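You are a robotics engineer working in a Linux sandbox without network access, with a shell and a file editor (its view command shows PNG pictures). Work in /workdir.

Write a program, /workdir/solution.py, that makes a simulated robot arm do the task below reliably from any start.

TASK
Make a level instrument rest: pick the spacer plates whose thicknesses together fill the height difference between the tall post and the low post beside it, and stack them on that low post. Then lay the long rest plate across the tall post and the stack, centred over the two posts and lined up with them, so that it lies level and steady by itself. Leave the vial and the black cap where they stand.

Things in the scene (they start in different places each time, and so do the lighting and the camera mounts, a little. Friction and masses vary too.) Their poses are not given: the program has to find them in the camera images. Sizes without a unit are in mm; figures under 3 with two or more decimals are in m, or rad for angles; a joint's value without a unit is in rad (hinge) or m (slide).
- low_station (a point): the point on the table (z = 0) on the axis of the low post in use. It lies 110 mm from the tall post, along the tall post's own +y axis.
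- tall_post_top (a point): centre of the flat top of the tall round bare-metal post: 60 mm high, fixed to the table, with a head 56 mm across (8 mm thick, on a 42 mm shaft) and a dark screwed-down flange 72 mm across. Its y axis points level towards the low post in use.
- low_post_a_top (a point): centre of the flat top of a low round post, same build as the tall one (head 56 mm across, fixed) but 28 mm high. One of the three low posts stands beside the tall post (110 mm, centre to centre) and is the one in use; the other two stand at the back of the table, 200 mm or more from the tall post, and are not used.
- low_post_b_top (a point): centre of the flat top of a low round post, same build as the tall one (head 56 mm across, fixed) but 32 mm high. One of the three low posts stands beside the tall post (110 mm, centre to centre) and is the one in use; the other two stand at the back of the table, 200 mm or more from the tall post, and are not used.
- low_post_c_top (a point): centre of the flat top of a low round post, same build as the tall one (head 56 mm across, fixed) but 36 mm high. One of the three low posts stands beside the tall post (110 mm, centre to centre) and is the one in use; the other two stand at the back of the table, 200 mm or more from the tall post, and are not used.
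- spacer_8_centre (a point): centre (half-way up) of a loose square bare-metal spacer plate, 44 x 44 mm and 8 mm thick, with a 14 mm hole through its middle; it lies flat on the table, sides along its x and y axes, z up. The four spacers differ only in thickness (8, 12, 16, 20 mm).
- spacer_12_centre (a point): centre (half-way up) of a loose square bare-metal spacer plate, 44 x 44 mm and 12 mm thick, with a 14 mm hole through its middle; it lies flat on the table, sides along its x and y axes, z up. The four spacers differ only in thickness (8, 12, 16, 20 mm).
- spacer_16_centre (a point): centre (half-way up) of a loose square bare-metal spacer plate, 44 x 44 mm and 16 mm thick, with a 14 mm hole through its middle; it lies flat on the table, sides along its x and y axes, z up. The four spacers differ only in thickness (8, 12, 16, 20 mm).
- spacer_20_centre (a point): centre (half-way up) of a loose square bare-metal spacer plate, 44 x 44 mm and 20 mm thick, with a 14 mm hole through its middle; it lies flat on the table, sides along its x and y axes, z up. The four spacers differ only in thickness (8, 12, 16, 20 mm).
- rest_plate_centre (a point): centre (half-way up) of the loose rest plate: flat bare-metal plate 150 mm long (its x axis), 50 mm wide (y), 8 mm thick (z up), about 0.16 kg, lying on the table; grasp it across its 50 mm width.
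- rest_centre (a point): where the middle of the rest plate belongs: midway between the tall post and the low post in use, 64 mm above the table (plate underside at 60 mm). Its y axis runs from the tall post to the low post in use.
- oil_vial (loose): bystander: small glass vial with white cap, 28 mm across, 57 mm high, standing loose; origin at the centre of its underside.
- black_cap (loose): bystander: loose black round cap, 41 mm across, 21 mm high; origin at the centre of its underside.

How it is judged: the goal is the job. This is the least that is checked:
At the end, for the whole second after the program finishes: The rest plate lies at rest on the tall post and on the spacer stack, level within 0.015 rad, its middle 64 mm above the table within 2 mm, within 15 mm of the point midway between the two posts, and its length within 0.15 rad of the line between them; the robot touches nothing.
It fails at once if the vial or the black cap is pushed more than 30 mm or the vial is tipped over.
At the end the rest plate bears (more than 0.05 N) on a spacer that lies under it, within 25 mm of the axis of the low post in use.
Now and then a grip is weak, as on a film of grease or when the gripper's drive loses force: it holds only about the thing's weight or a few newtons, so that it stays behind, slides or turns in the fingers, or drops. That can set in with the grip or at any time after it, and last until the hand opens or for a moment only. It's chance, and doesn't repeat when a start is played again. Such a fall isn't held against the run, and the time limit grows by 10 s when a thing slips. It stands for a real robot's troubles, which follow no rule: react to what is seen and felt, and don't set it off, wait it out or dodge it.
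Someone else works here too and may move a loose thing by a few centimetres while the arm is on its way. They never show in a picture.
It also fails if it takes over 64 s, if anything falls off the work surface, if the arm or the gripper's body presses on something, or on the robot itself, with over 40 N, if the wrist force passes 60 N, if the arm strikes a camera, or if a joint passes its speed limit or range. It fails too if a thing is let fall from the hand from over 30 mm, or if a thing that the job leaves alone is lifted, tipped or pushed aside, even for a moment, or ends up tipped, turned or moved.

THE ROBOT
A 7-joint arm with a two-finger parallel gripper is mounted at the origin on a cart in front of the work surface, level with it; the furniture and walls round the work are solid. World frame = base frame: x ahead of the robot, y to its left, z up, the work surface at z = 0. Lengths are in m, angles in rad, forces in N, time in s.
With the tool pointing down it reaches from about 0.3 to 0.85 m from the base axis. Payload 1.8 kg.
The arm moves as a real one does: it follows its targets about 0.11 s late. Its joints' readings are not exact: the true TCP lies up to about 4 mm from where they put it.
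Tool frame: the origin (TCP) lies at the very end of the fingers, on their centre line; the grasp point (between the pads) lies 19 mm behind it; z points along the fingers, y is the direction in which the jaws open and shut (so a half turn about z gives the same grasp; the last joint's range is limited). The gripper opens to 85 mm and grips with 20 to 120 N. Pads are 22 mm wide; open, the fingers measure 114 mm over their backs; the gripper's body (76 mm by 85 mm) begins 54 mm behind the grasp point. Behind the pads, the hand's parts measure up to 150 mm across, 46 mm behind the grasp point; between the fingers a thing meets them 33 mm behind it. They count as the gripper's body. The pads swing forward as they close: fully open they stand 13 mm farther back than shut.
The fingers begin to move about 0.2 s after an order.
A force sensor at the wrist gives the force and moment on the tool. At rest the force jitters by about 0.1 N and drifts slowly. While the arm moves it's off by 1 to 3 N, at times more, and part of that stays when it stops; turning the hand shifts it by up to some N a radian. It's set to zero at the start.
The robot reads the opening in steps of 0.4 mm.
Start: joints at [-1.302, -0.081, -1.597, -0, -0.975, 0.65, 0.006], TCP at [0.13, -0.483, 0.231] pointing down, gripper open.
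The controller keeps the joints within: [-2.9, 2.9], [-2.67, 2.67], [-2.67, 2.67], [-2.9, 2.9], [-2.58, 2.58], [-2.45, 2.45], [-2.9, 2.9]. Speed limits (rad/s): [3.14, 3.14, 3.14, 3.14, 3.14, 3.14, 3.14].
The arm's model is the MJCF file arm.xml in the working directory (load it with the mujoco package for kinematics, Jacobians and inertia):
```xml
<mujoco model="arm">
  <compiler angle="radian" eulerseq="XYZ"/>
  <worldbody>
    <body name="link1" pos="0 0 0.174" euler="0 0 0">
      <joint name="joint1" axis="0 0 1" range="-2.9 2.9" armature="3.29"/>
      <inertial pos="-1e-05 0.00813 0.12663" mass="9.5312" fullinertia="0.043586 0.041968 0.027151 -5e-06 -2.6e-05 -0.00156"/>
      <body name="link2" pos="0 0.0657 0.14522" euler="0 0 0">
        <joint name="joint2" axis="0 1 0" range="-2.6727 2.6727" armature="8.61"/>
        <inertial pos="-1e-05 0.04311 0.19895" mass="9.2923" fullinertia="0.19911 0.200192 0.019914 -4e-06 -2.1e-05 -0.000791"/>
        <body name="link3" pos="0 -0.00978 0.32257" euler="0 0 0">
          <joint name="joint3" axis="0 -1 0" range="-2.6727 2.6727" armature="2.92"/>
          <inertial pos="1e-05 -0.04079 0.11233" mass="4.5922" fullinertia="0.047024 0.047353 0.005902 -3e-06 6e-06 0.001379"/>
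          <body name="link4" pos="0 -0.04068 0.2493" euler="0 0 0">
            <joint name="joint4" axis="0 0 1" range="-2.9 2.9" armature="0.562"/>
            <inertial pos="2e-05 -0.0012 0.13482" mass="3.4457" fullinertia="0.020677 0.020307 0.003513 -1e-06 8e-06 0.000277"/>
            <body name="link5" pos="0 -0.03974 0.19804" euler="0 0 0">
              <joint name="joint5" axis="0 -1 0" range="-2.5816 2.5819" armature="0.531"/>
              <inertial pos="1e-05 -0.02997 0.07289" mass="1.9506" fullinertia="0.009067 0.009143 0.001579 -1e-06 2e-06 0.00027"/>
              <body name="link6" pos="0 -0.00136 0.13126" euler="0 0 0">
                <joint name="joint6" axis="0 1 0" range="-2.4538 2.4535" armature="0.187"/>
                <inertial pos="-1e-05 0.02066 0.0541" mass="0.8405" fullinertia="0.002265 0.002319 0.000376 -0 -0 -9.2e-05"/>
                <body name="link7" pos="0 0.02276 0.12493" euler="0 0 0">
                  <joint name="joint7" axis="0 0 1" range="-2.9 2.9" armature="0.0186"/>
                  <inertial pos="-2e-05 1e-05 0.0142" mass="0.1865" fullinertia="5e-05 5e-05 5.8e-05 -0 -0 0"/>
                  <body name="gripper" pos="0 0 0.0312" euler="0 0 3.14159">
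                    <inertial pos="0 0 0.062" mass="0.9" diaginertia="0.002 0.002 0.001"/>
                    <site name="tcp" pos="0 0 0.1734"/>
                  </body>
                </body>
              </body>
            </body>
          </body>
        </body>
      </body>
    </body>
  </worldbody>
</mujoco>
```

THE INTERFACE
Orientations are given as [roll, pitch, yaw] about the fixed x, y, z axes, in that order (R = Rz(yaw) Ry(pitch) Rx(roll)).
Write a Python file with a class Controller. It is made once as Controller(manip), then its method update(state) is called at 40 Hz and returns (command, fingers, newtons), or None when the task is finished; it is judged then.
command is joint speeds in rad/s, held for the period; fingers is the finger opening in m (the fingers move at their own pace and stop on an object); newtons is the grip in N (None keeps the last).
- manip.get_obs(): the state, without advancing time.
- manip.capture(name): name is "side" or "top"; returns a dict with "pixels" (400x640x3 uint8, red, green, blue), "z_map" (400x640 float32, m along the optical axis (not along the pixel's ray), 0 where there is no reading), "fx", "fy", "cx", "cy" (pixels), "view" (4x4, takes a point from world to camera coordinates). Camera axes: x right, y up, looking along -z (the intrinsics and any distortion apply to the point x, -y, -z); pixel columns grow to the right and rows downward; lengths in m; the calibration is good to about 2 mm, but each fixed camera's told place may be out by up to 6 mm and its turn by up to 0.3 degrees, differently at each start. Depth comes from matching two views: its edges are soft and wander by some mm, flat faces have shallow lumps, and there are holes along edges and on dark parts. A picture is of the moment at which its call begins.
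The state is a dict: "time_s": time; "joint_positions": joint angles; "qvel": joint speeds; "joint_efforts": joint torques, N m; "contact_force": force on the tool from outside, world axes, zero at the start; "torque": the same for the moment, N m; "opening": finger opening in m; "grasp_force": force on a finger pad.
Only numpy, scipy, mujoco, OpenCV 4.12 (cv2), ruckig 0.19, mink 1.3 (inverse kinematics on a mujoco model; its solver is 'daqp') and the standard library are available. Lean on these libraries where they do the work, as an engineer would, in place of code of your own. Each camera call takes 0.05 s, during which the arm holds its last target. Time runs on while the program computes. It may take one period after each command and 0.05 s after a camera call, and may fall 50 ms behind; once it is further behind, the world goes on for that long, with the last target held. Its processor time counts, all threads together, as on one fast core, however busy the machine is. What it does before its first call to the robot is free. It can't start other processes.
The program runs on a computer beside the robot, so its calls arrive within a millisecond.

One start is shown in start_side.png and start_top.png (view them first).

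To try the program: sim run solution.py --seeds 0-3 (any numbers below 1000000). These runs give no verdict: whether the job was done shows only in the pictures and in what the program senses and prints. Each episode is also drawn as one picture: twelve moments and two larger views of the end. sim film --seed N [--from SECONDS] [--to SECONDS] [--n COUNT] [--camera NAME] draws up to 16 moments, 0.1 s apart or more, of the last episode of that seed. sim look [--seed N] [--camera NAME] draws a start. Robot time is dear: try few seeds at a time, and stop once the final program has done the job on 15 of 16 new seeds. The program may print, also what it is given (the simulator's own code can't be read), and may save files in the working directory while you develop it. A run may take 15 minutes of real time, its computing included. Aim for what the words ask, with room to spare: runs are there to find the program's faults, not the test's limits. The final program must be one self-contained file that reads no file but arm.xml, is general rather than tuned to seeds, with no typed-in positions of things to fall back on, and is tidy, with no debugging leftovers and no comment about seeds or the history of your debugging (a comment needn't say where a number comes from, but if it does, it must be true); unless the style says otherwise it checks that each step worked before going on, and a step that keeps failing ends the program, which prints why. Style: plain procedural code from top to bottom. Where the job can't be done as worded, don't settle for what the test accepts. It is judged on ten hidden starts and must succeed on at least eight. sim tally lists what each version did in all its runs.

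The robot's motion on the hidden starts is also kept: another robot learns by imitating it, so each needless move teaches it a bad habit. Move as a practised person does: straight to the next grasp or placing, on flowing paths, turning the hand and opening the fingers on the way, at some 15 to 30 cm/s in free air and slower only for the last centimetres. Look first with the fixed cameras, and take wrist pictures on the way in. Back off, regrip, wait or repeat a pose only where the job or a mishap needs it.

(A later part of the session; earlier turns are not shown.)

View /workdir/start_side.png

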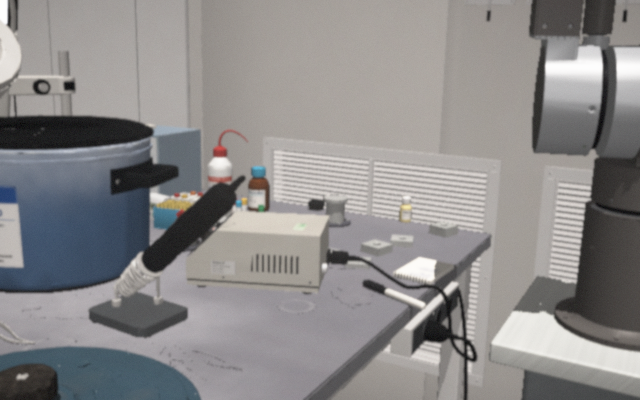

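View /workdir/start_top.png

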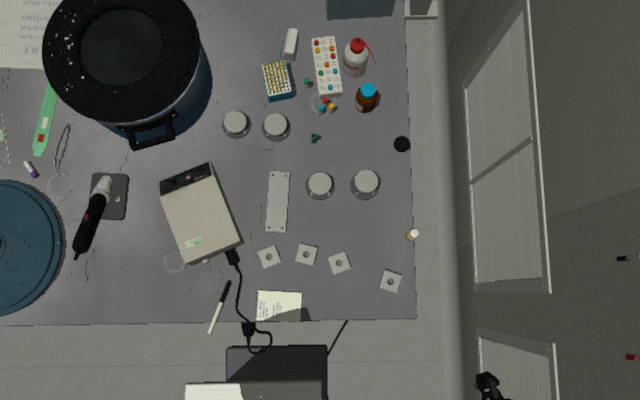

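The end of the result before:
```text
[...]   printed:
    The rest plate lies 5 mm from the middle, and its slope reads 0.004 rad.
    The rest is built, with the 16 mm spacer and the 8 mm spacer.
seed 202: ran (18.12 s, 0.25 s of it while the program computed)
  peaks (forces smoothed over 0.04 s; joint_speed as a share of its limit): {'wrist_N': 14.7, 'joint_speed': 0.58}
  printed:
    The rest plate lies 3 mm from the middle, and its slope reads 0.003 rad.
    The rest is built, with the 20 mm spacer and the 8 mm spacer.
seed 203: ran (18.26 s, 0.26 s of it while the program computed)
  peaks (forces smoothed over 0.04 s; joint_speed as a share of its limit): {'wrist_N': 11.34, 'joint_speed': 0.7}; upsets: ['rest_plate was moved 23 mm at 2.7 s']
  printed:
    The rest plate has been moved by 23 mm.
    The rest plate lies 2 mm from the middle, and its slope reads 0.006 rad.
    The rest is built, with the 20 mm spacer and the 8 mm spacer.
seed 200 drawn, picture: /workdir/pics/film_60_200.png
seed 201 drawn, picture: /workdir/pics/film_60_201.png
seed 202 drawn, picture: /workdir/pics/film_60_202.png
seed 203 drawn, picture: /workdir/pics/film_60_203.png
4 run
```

```bash
cd /workdir && cat > ends.py <<'EOF'
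import sys,glob,cv2,numpy as np,os
rows=[]
for n in sys.argv[1:]:
    f=max(glob.glob('pics/film_*_%s.png'%n),key=os.path.getmtime); im=cv2.imread(f)
    a=cv2.resize(im[790:1010,240:460],(440,440),interpolation=cv2.INTER_CUBIC)
    b=cv2.resize(im[830:977,820:1040],(660,440),interpolation=cv2.INTER_CUBIC)
    r=np.hstack([a,b]); cv2.putText(r,n,(5,25),0,.9,(0,255,255),2); rows.append(r)
cv2.imwrite('v.png',np.vstack([np.hstack(rows[i:i+2]) for i in range(0,len(rows),2)]))
EOF
python3 ends.py 200 201 202 203
```

View /workdir/v.png

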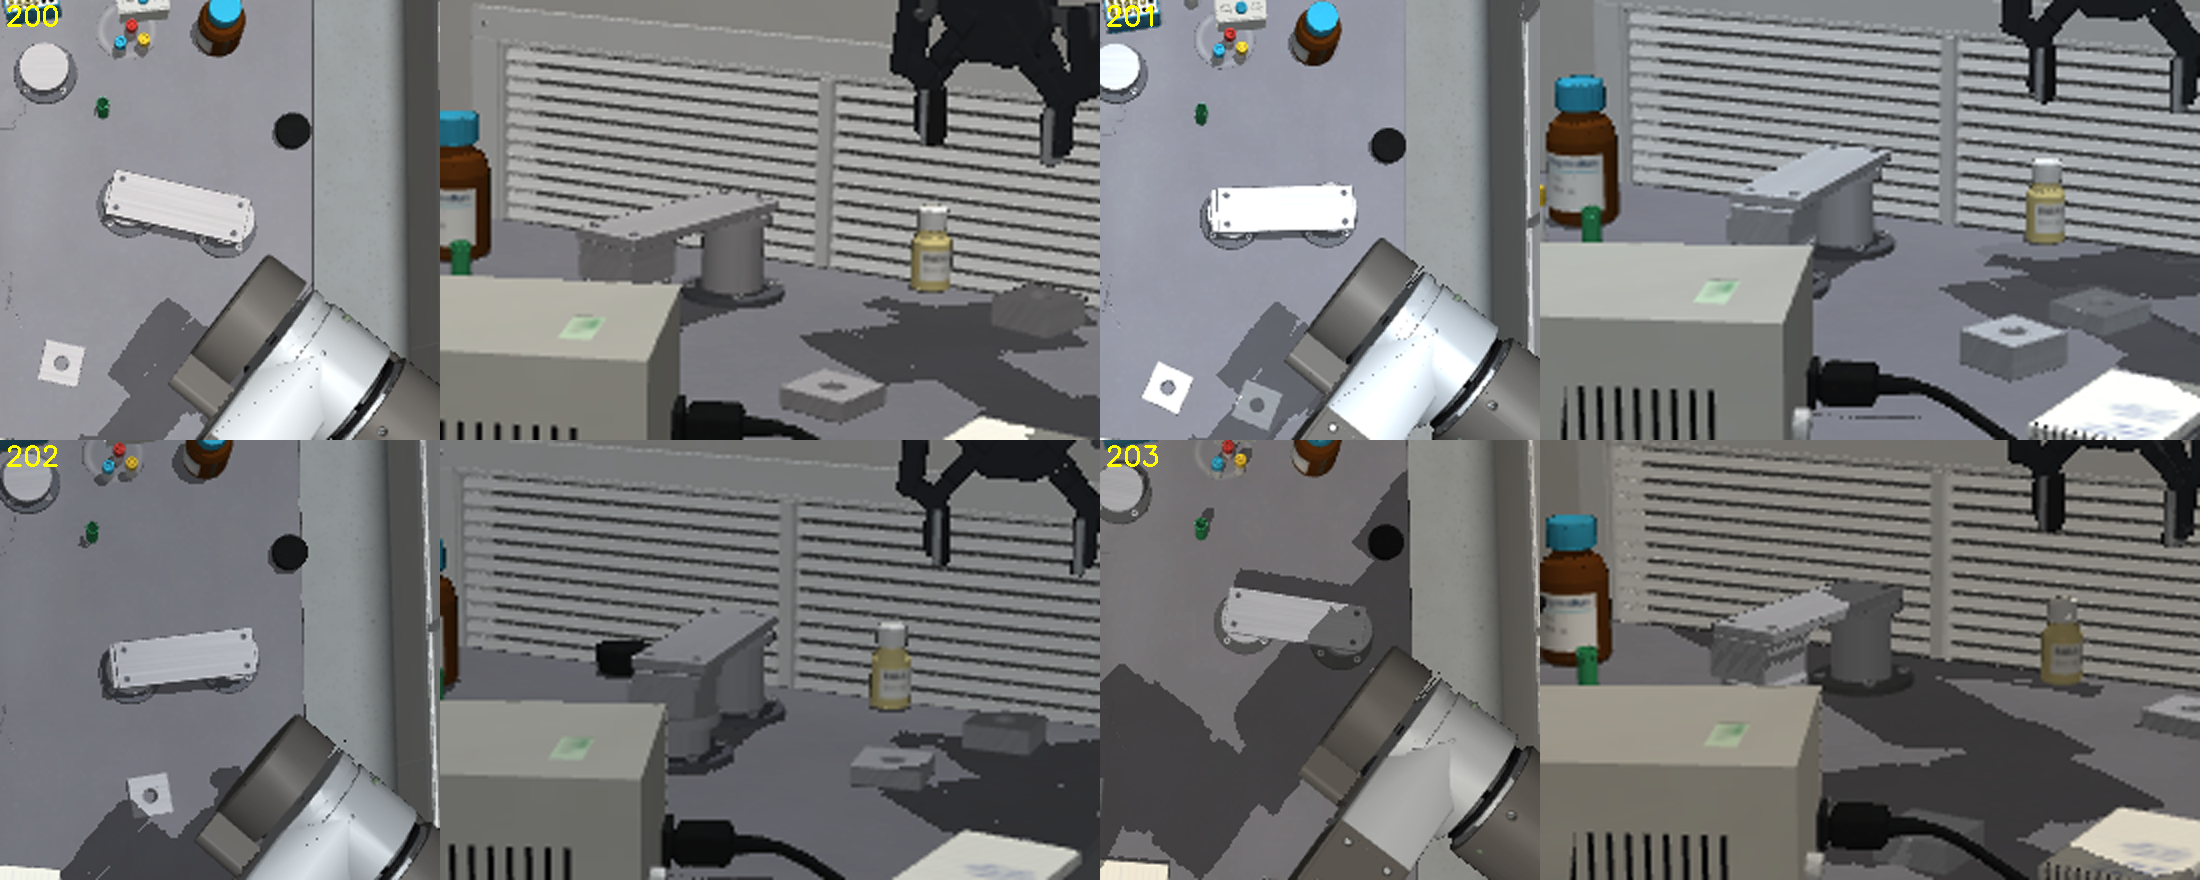

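```bash
cd /workdir && sim run solution.py --seeds 204-207 | grep -v drawn; python3 ends.py 204 205 206 207
```

View /workdir/v.png

```text
seed 204: ran (18.61 s, 0.23 s of it while the program computed)
  peaks (forces smoothed over 0.04 s; joint_speed as a share of its limit): {'wrist_N': 11.93, 'joint_speed': 0.79}
  printed:
    The rest plate lies 1 mm from the middle, and its slope reads 0.000 rad.
    The rest is built, with the 20 mm spacer and the 12 mm spacer.
seed 205: ran (18.14 s, 0.24 s of it while the program computed)
  peaks (forces smoothed over 0.04 s; joint_speed as a share of its limit): {'wrist_N': 9.76, 'joint_speed': 0.65}; upsets: ['rest_plate was moved 21 mm at 5.0 s']
  printed:
    The rest plate has been moved by 20 mm.
    The rest plate lies 2 mm from the middle, and its slope reads 0.002 rad.
    The rest is built, with the 20 mm spacer and the 12 mm spacer.
seed 206: ran (18.38 s, 0.23 s of it while the program computed)
  peaks (forces smoothed over 0.04 s; joint_speed as a share of its limit): {'wrist_N': 14.15, 'joint_speed': 0.57}; upsets: ['rest_plate was moved 22 mm at 4.9 s']
  printed:
    The rest plate has been moved by 23 mm.
    The rest plate lies 1 mm from the middle, and its slope reads 0.005 rad.
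    The rest is built, with the 20 mm spacer and the 8 mm spacer.
seed 207: ran (18.13 s, 0.23 s of it while the program computed)
  peaks (forces smoothed over 0.04 s; joint_speed as a share of its limit): {'wrist_N': 12.82, 'joint_speed': 0.71}; upsets: ['rest_plate was moved 16 mm at 2.3 s']
  printed:
    The rest plate has been moved by 17 mm.
    The rest plate lies 1 mm from the middle, and its slope reads 0.001 rad.
    The rest is built, with the 16 mm spacer and the 8 mm spacer.
4 run
```

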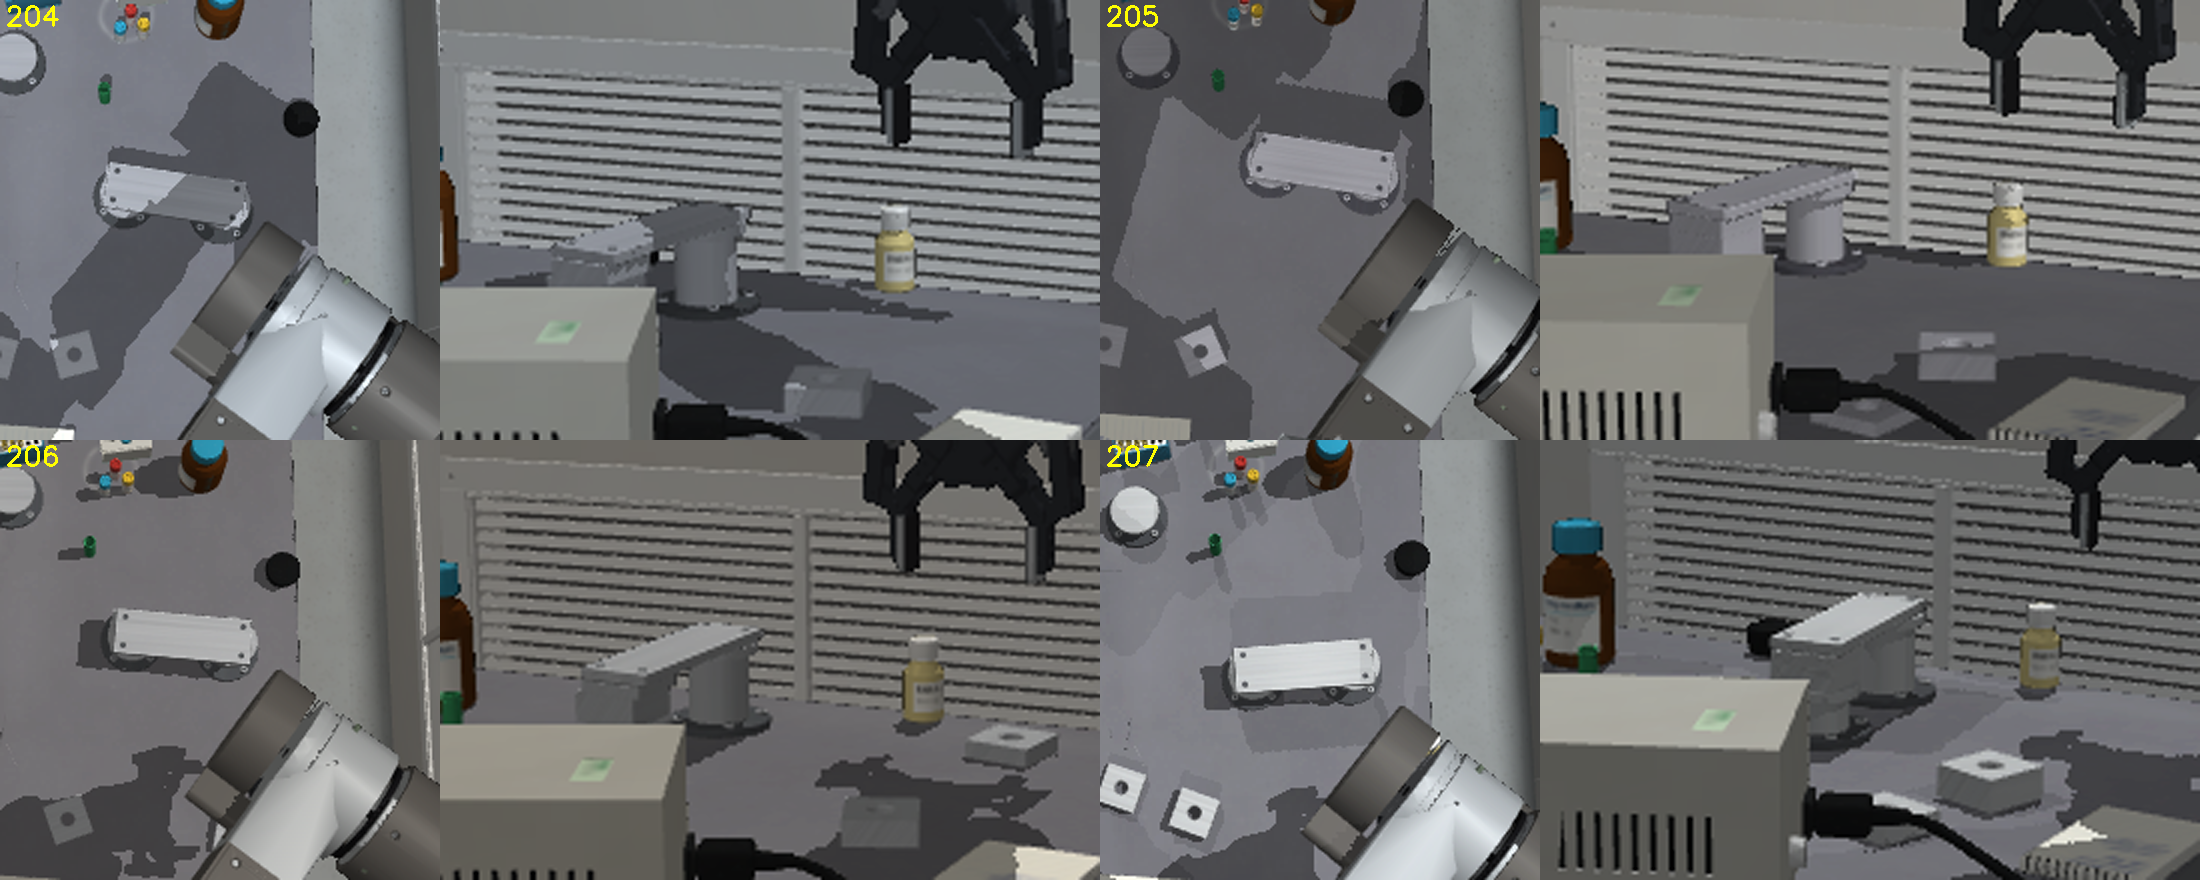

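```bash
cd /workdir && sim run solution.py --seeds 208-211 | grep -v drawn; python3 ends.py 208 209 210 211
```

View /workdir/v.png

```text
seed 208: ran (18.08 s, 0.23 s of it while the program computed)
  peaks (forces smoothed over 0.04 s; joint_speed as a share of its limit): {'wrist_N': 12.77, 'joint_speed': 0.8}
  printed:
    The rest plate lies 5 mm from the middle, and its slope reads 0.008 rad.
    The rest is built, with the 16 mm spacer and the 12 mm spacer.
seed 209: ran (18.36 s, 0.23 s of it while the program computed)
  peaks (forces smoothed over 0.04 s; joint_speed as a share of its limit): {'wrist_N': 12.24, 'joint_speed': 0.61}
  printed:
    The rest plate lies 1 mm from the middle, and its slope reads 0.004 rad.
    The rest is built, with the 20 mm spacer and the 12 mm spacer.
seed 210: ran (17.58 s, 0.23 s of it while the program computed)
  peaks (forces smoothed over 0.04 s; joint_speed as a share of its limit): {'wrist_N': 12.5, 'joint_speed': 0.6}; upsets: ['rest_plate was moved 23 mm at 4.9 s']
  printed:
    The rest plate has been moved by 23 mm.
    The rest plate lies 5 mm from the middle, and its slope reads 0.002 rad.
    The rest is built, with the 20 mm spacer and the 8 mm spacer.
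seed 211: ran (17.93 s, 0.23 s of it while the program computed)
  peaks (forces smoothed over 0.04 s; joint_speed as a share of its limit): {'wrist_N': 13.53, 'joint_speed': 0.66}; upsets: ['rest_plate was moved 22 mm at 2.7 s']
  printed:
    The rest plate has been moved by 22 mm.
    The rest plate lies 1 mm from the middle, and its slope reads 0.005 rad.
    The rest is built, with the 16 mm spacer and the 12 mm spacer.
4 run
```

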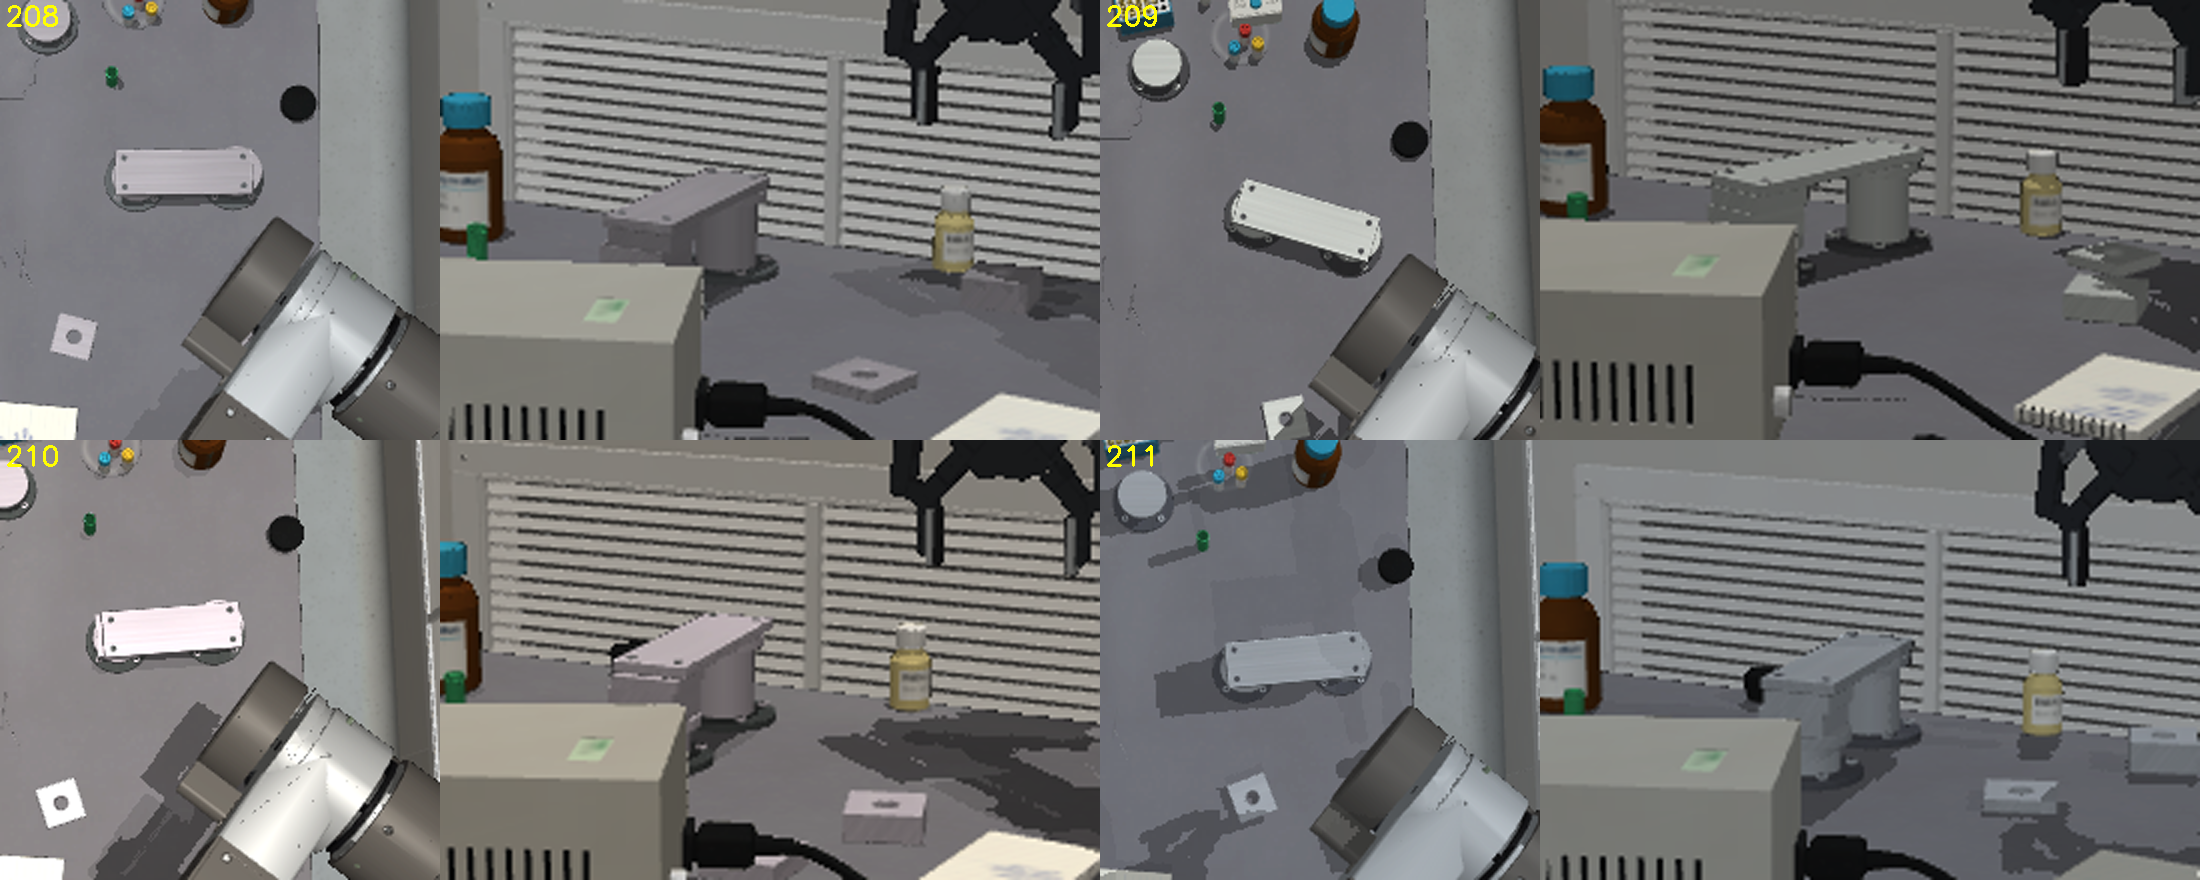

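```bash
cd /workdir && sim run solution.py --seeds 212-215 | grep -v drawn; python3 ends.py 212 213 214 215; sim tally | tail -6
```

View /workdir/v.png

```text
seed 212: ran (17.63 s, 0.23 s of it while the program computed)
  peaks (forces smoothed over 0.04 s; joint_speed as a share of its limit): {'wrist_N': 11.46, 'joint_speed': 0.55}
  printed:
    The rest plate lies 0 mm from the middle, and its slope reads 0.004 rad.
    The rest is built, with the 20 mm spacer and the 12 mm spacer.
seed 213: ran (18.72 s, 0.24 s of it while the program computed)
  peaks (forces smoothed over 0.04 s; joint_speed as a share of its limit): {'wrist_N': 12.0, 'joint_speed': 0.79}
  printed:
    The rest plate lies 1 mm from the middle, and its slope reads 0.006 rad.
    The rest is built, with the 20 mm spacer and the 12 mm spacer.
seed 214: ran (17.34 s, 0.24 s of it while the program computed)
  peaks (forces smoothed over 0.04 s; joint_speed as a share of its limit): {'wrist_N': 13.14, 'joint_speed': 0.53}; upsets: ['rest_plate was moved 24 mm at 2.5 s']
  printed:
    The rest plate has been moved by 24 mm.
    The rest plate lies 1 mm from the middle, and its slope reads 0.003 rad.
    The rest is built, with the 20 mm spacer and the 8 mm spacer.
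seed 215: ran (17.72 s, 0.23 s of it while the program computed)
  peaks (forces smoothed over 0.04 s; joint_speed as a share of its limit): {'wrist_N': 13.35, 'joint_speed': 0.54}; upsets: ['rest_plate was moved 25 mm at 2.4 s']
  printed:
    The rest plate has been moved by 25 mm.
    The rest plate lies 1 mm from the middle, and its slope reads 0.011 rad.
    The rest is built, with the 20 mm spacer and the 12 mm spacer.
4 run
version 9, recorded.py: 6 runs, on seeds 3,16,18-21; peak wrist force 14 N, highest fall 0 mm, largest shift of a thing to be left alone 0 mm
version 10, injected.py: 1 runs, on seeds 21; peak wrist force 17 N, highest fall 0 mm, largest shift of a thing to be left alone 0 mm
version 11, injected.py: 1 runs, on seeds 17; peak wrist force 34 N, highest fall 0 mm, largest shift of a thing to be left alone 0 mm
version 12, injected.py: 1 runs, on seeds 17; peak wrist force 12 N, highest fall 0 mm, largest shift of a thing to be left alone 0 mm
version 13, injected.py: 1 runs, on seeds 22; peak wrist force 12 N, highest fall 0 mm, largest shift of a thing to be left alone 0 mm
version 14, solution.py as it stands: 16 runs, on seeds 200-215; peak wrist force 15 N, highest fall 0 mm, largest shift of a thing to be left alone 0 mm
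```

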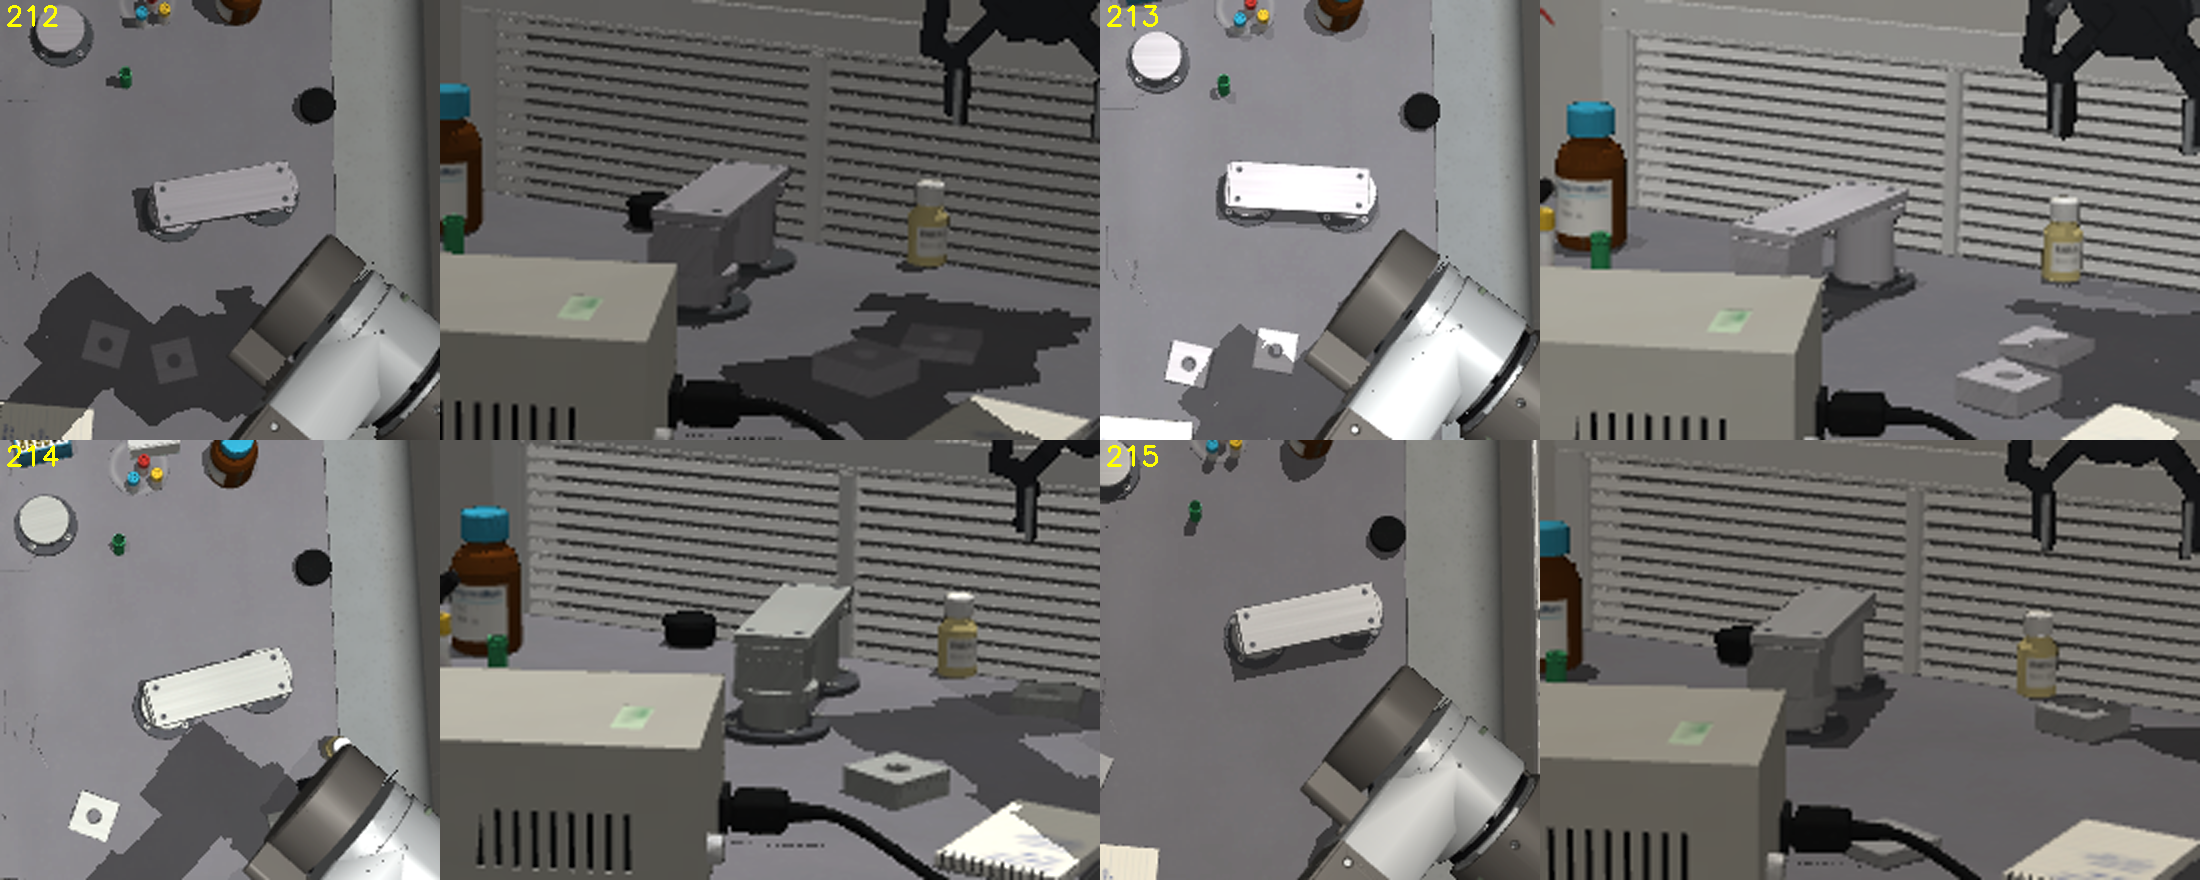

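```bash
cd /workdir && grep -n -i -E "seed|dbg|debug|open\(|pickle|todo" solution.py; grep -n "print(" solution.py; awk 'length>120' solution.py | wc -l; wc -l solution.py
```

```text
684:    print(f"The {part.name} has been moved by {distance(part.xy, seen.xy) * 1000:.0f} mm.")
962:        print(f"The low post is {low_height(scene) * 1000:.0f} mm high, so the {part.name} goes back.")
994:    print(f"The rest plate lies {distance(scene.plate.xy, scene.middle) * 1000:.0f} mm from the middle, "
1016:                print(f"At {robot.state['time_s']:.1f} s {mishap}.")
1024:        print(f"The rest is built, with the {scene.built[0].name} and the {scene.built[1].name}.")
1026:        print(f"Stopped: {failure}.")
0
1037 solution.py
```

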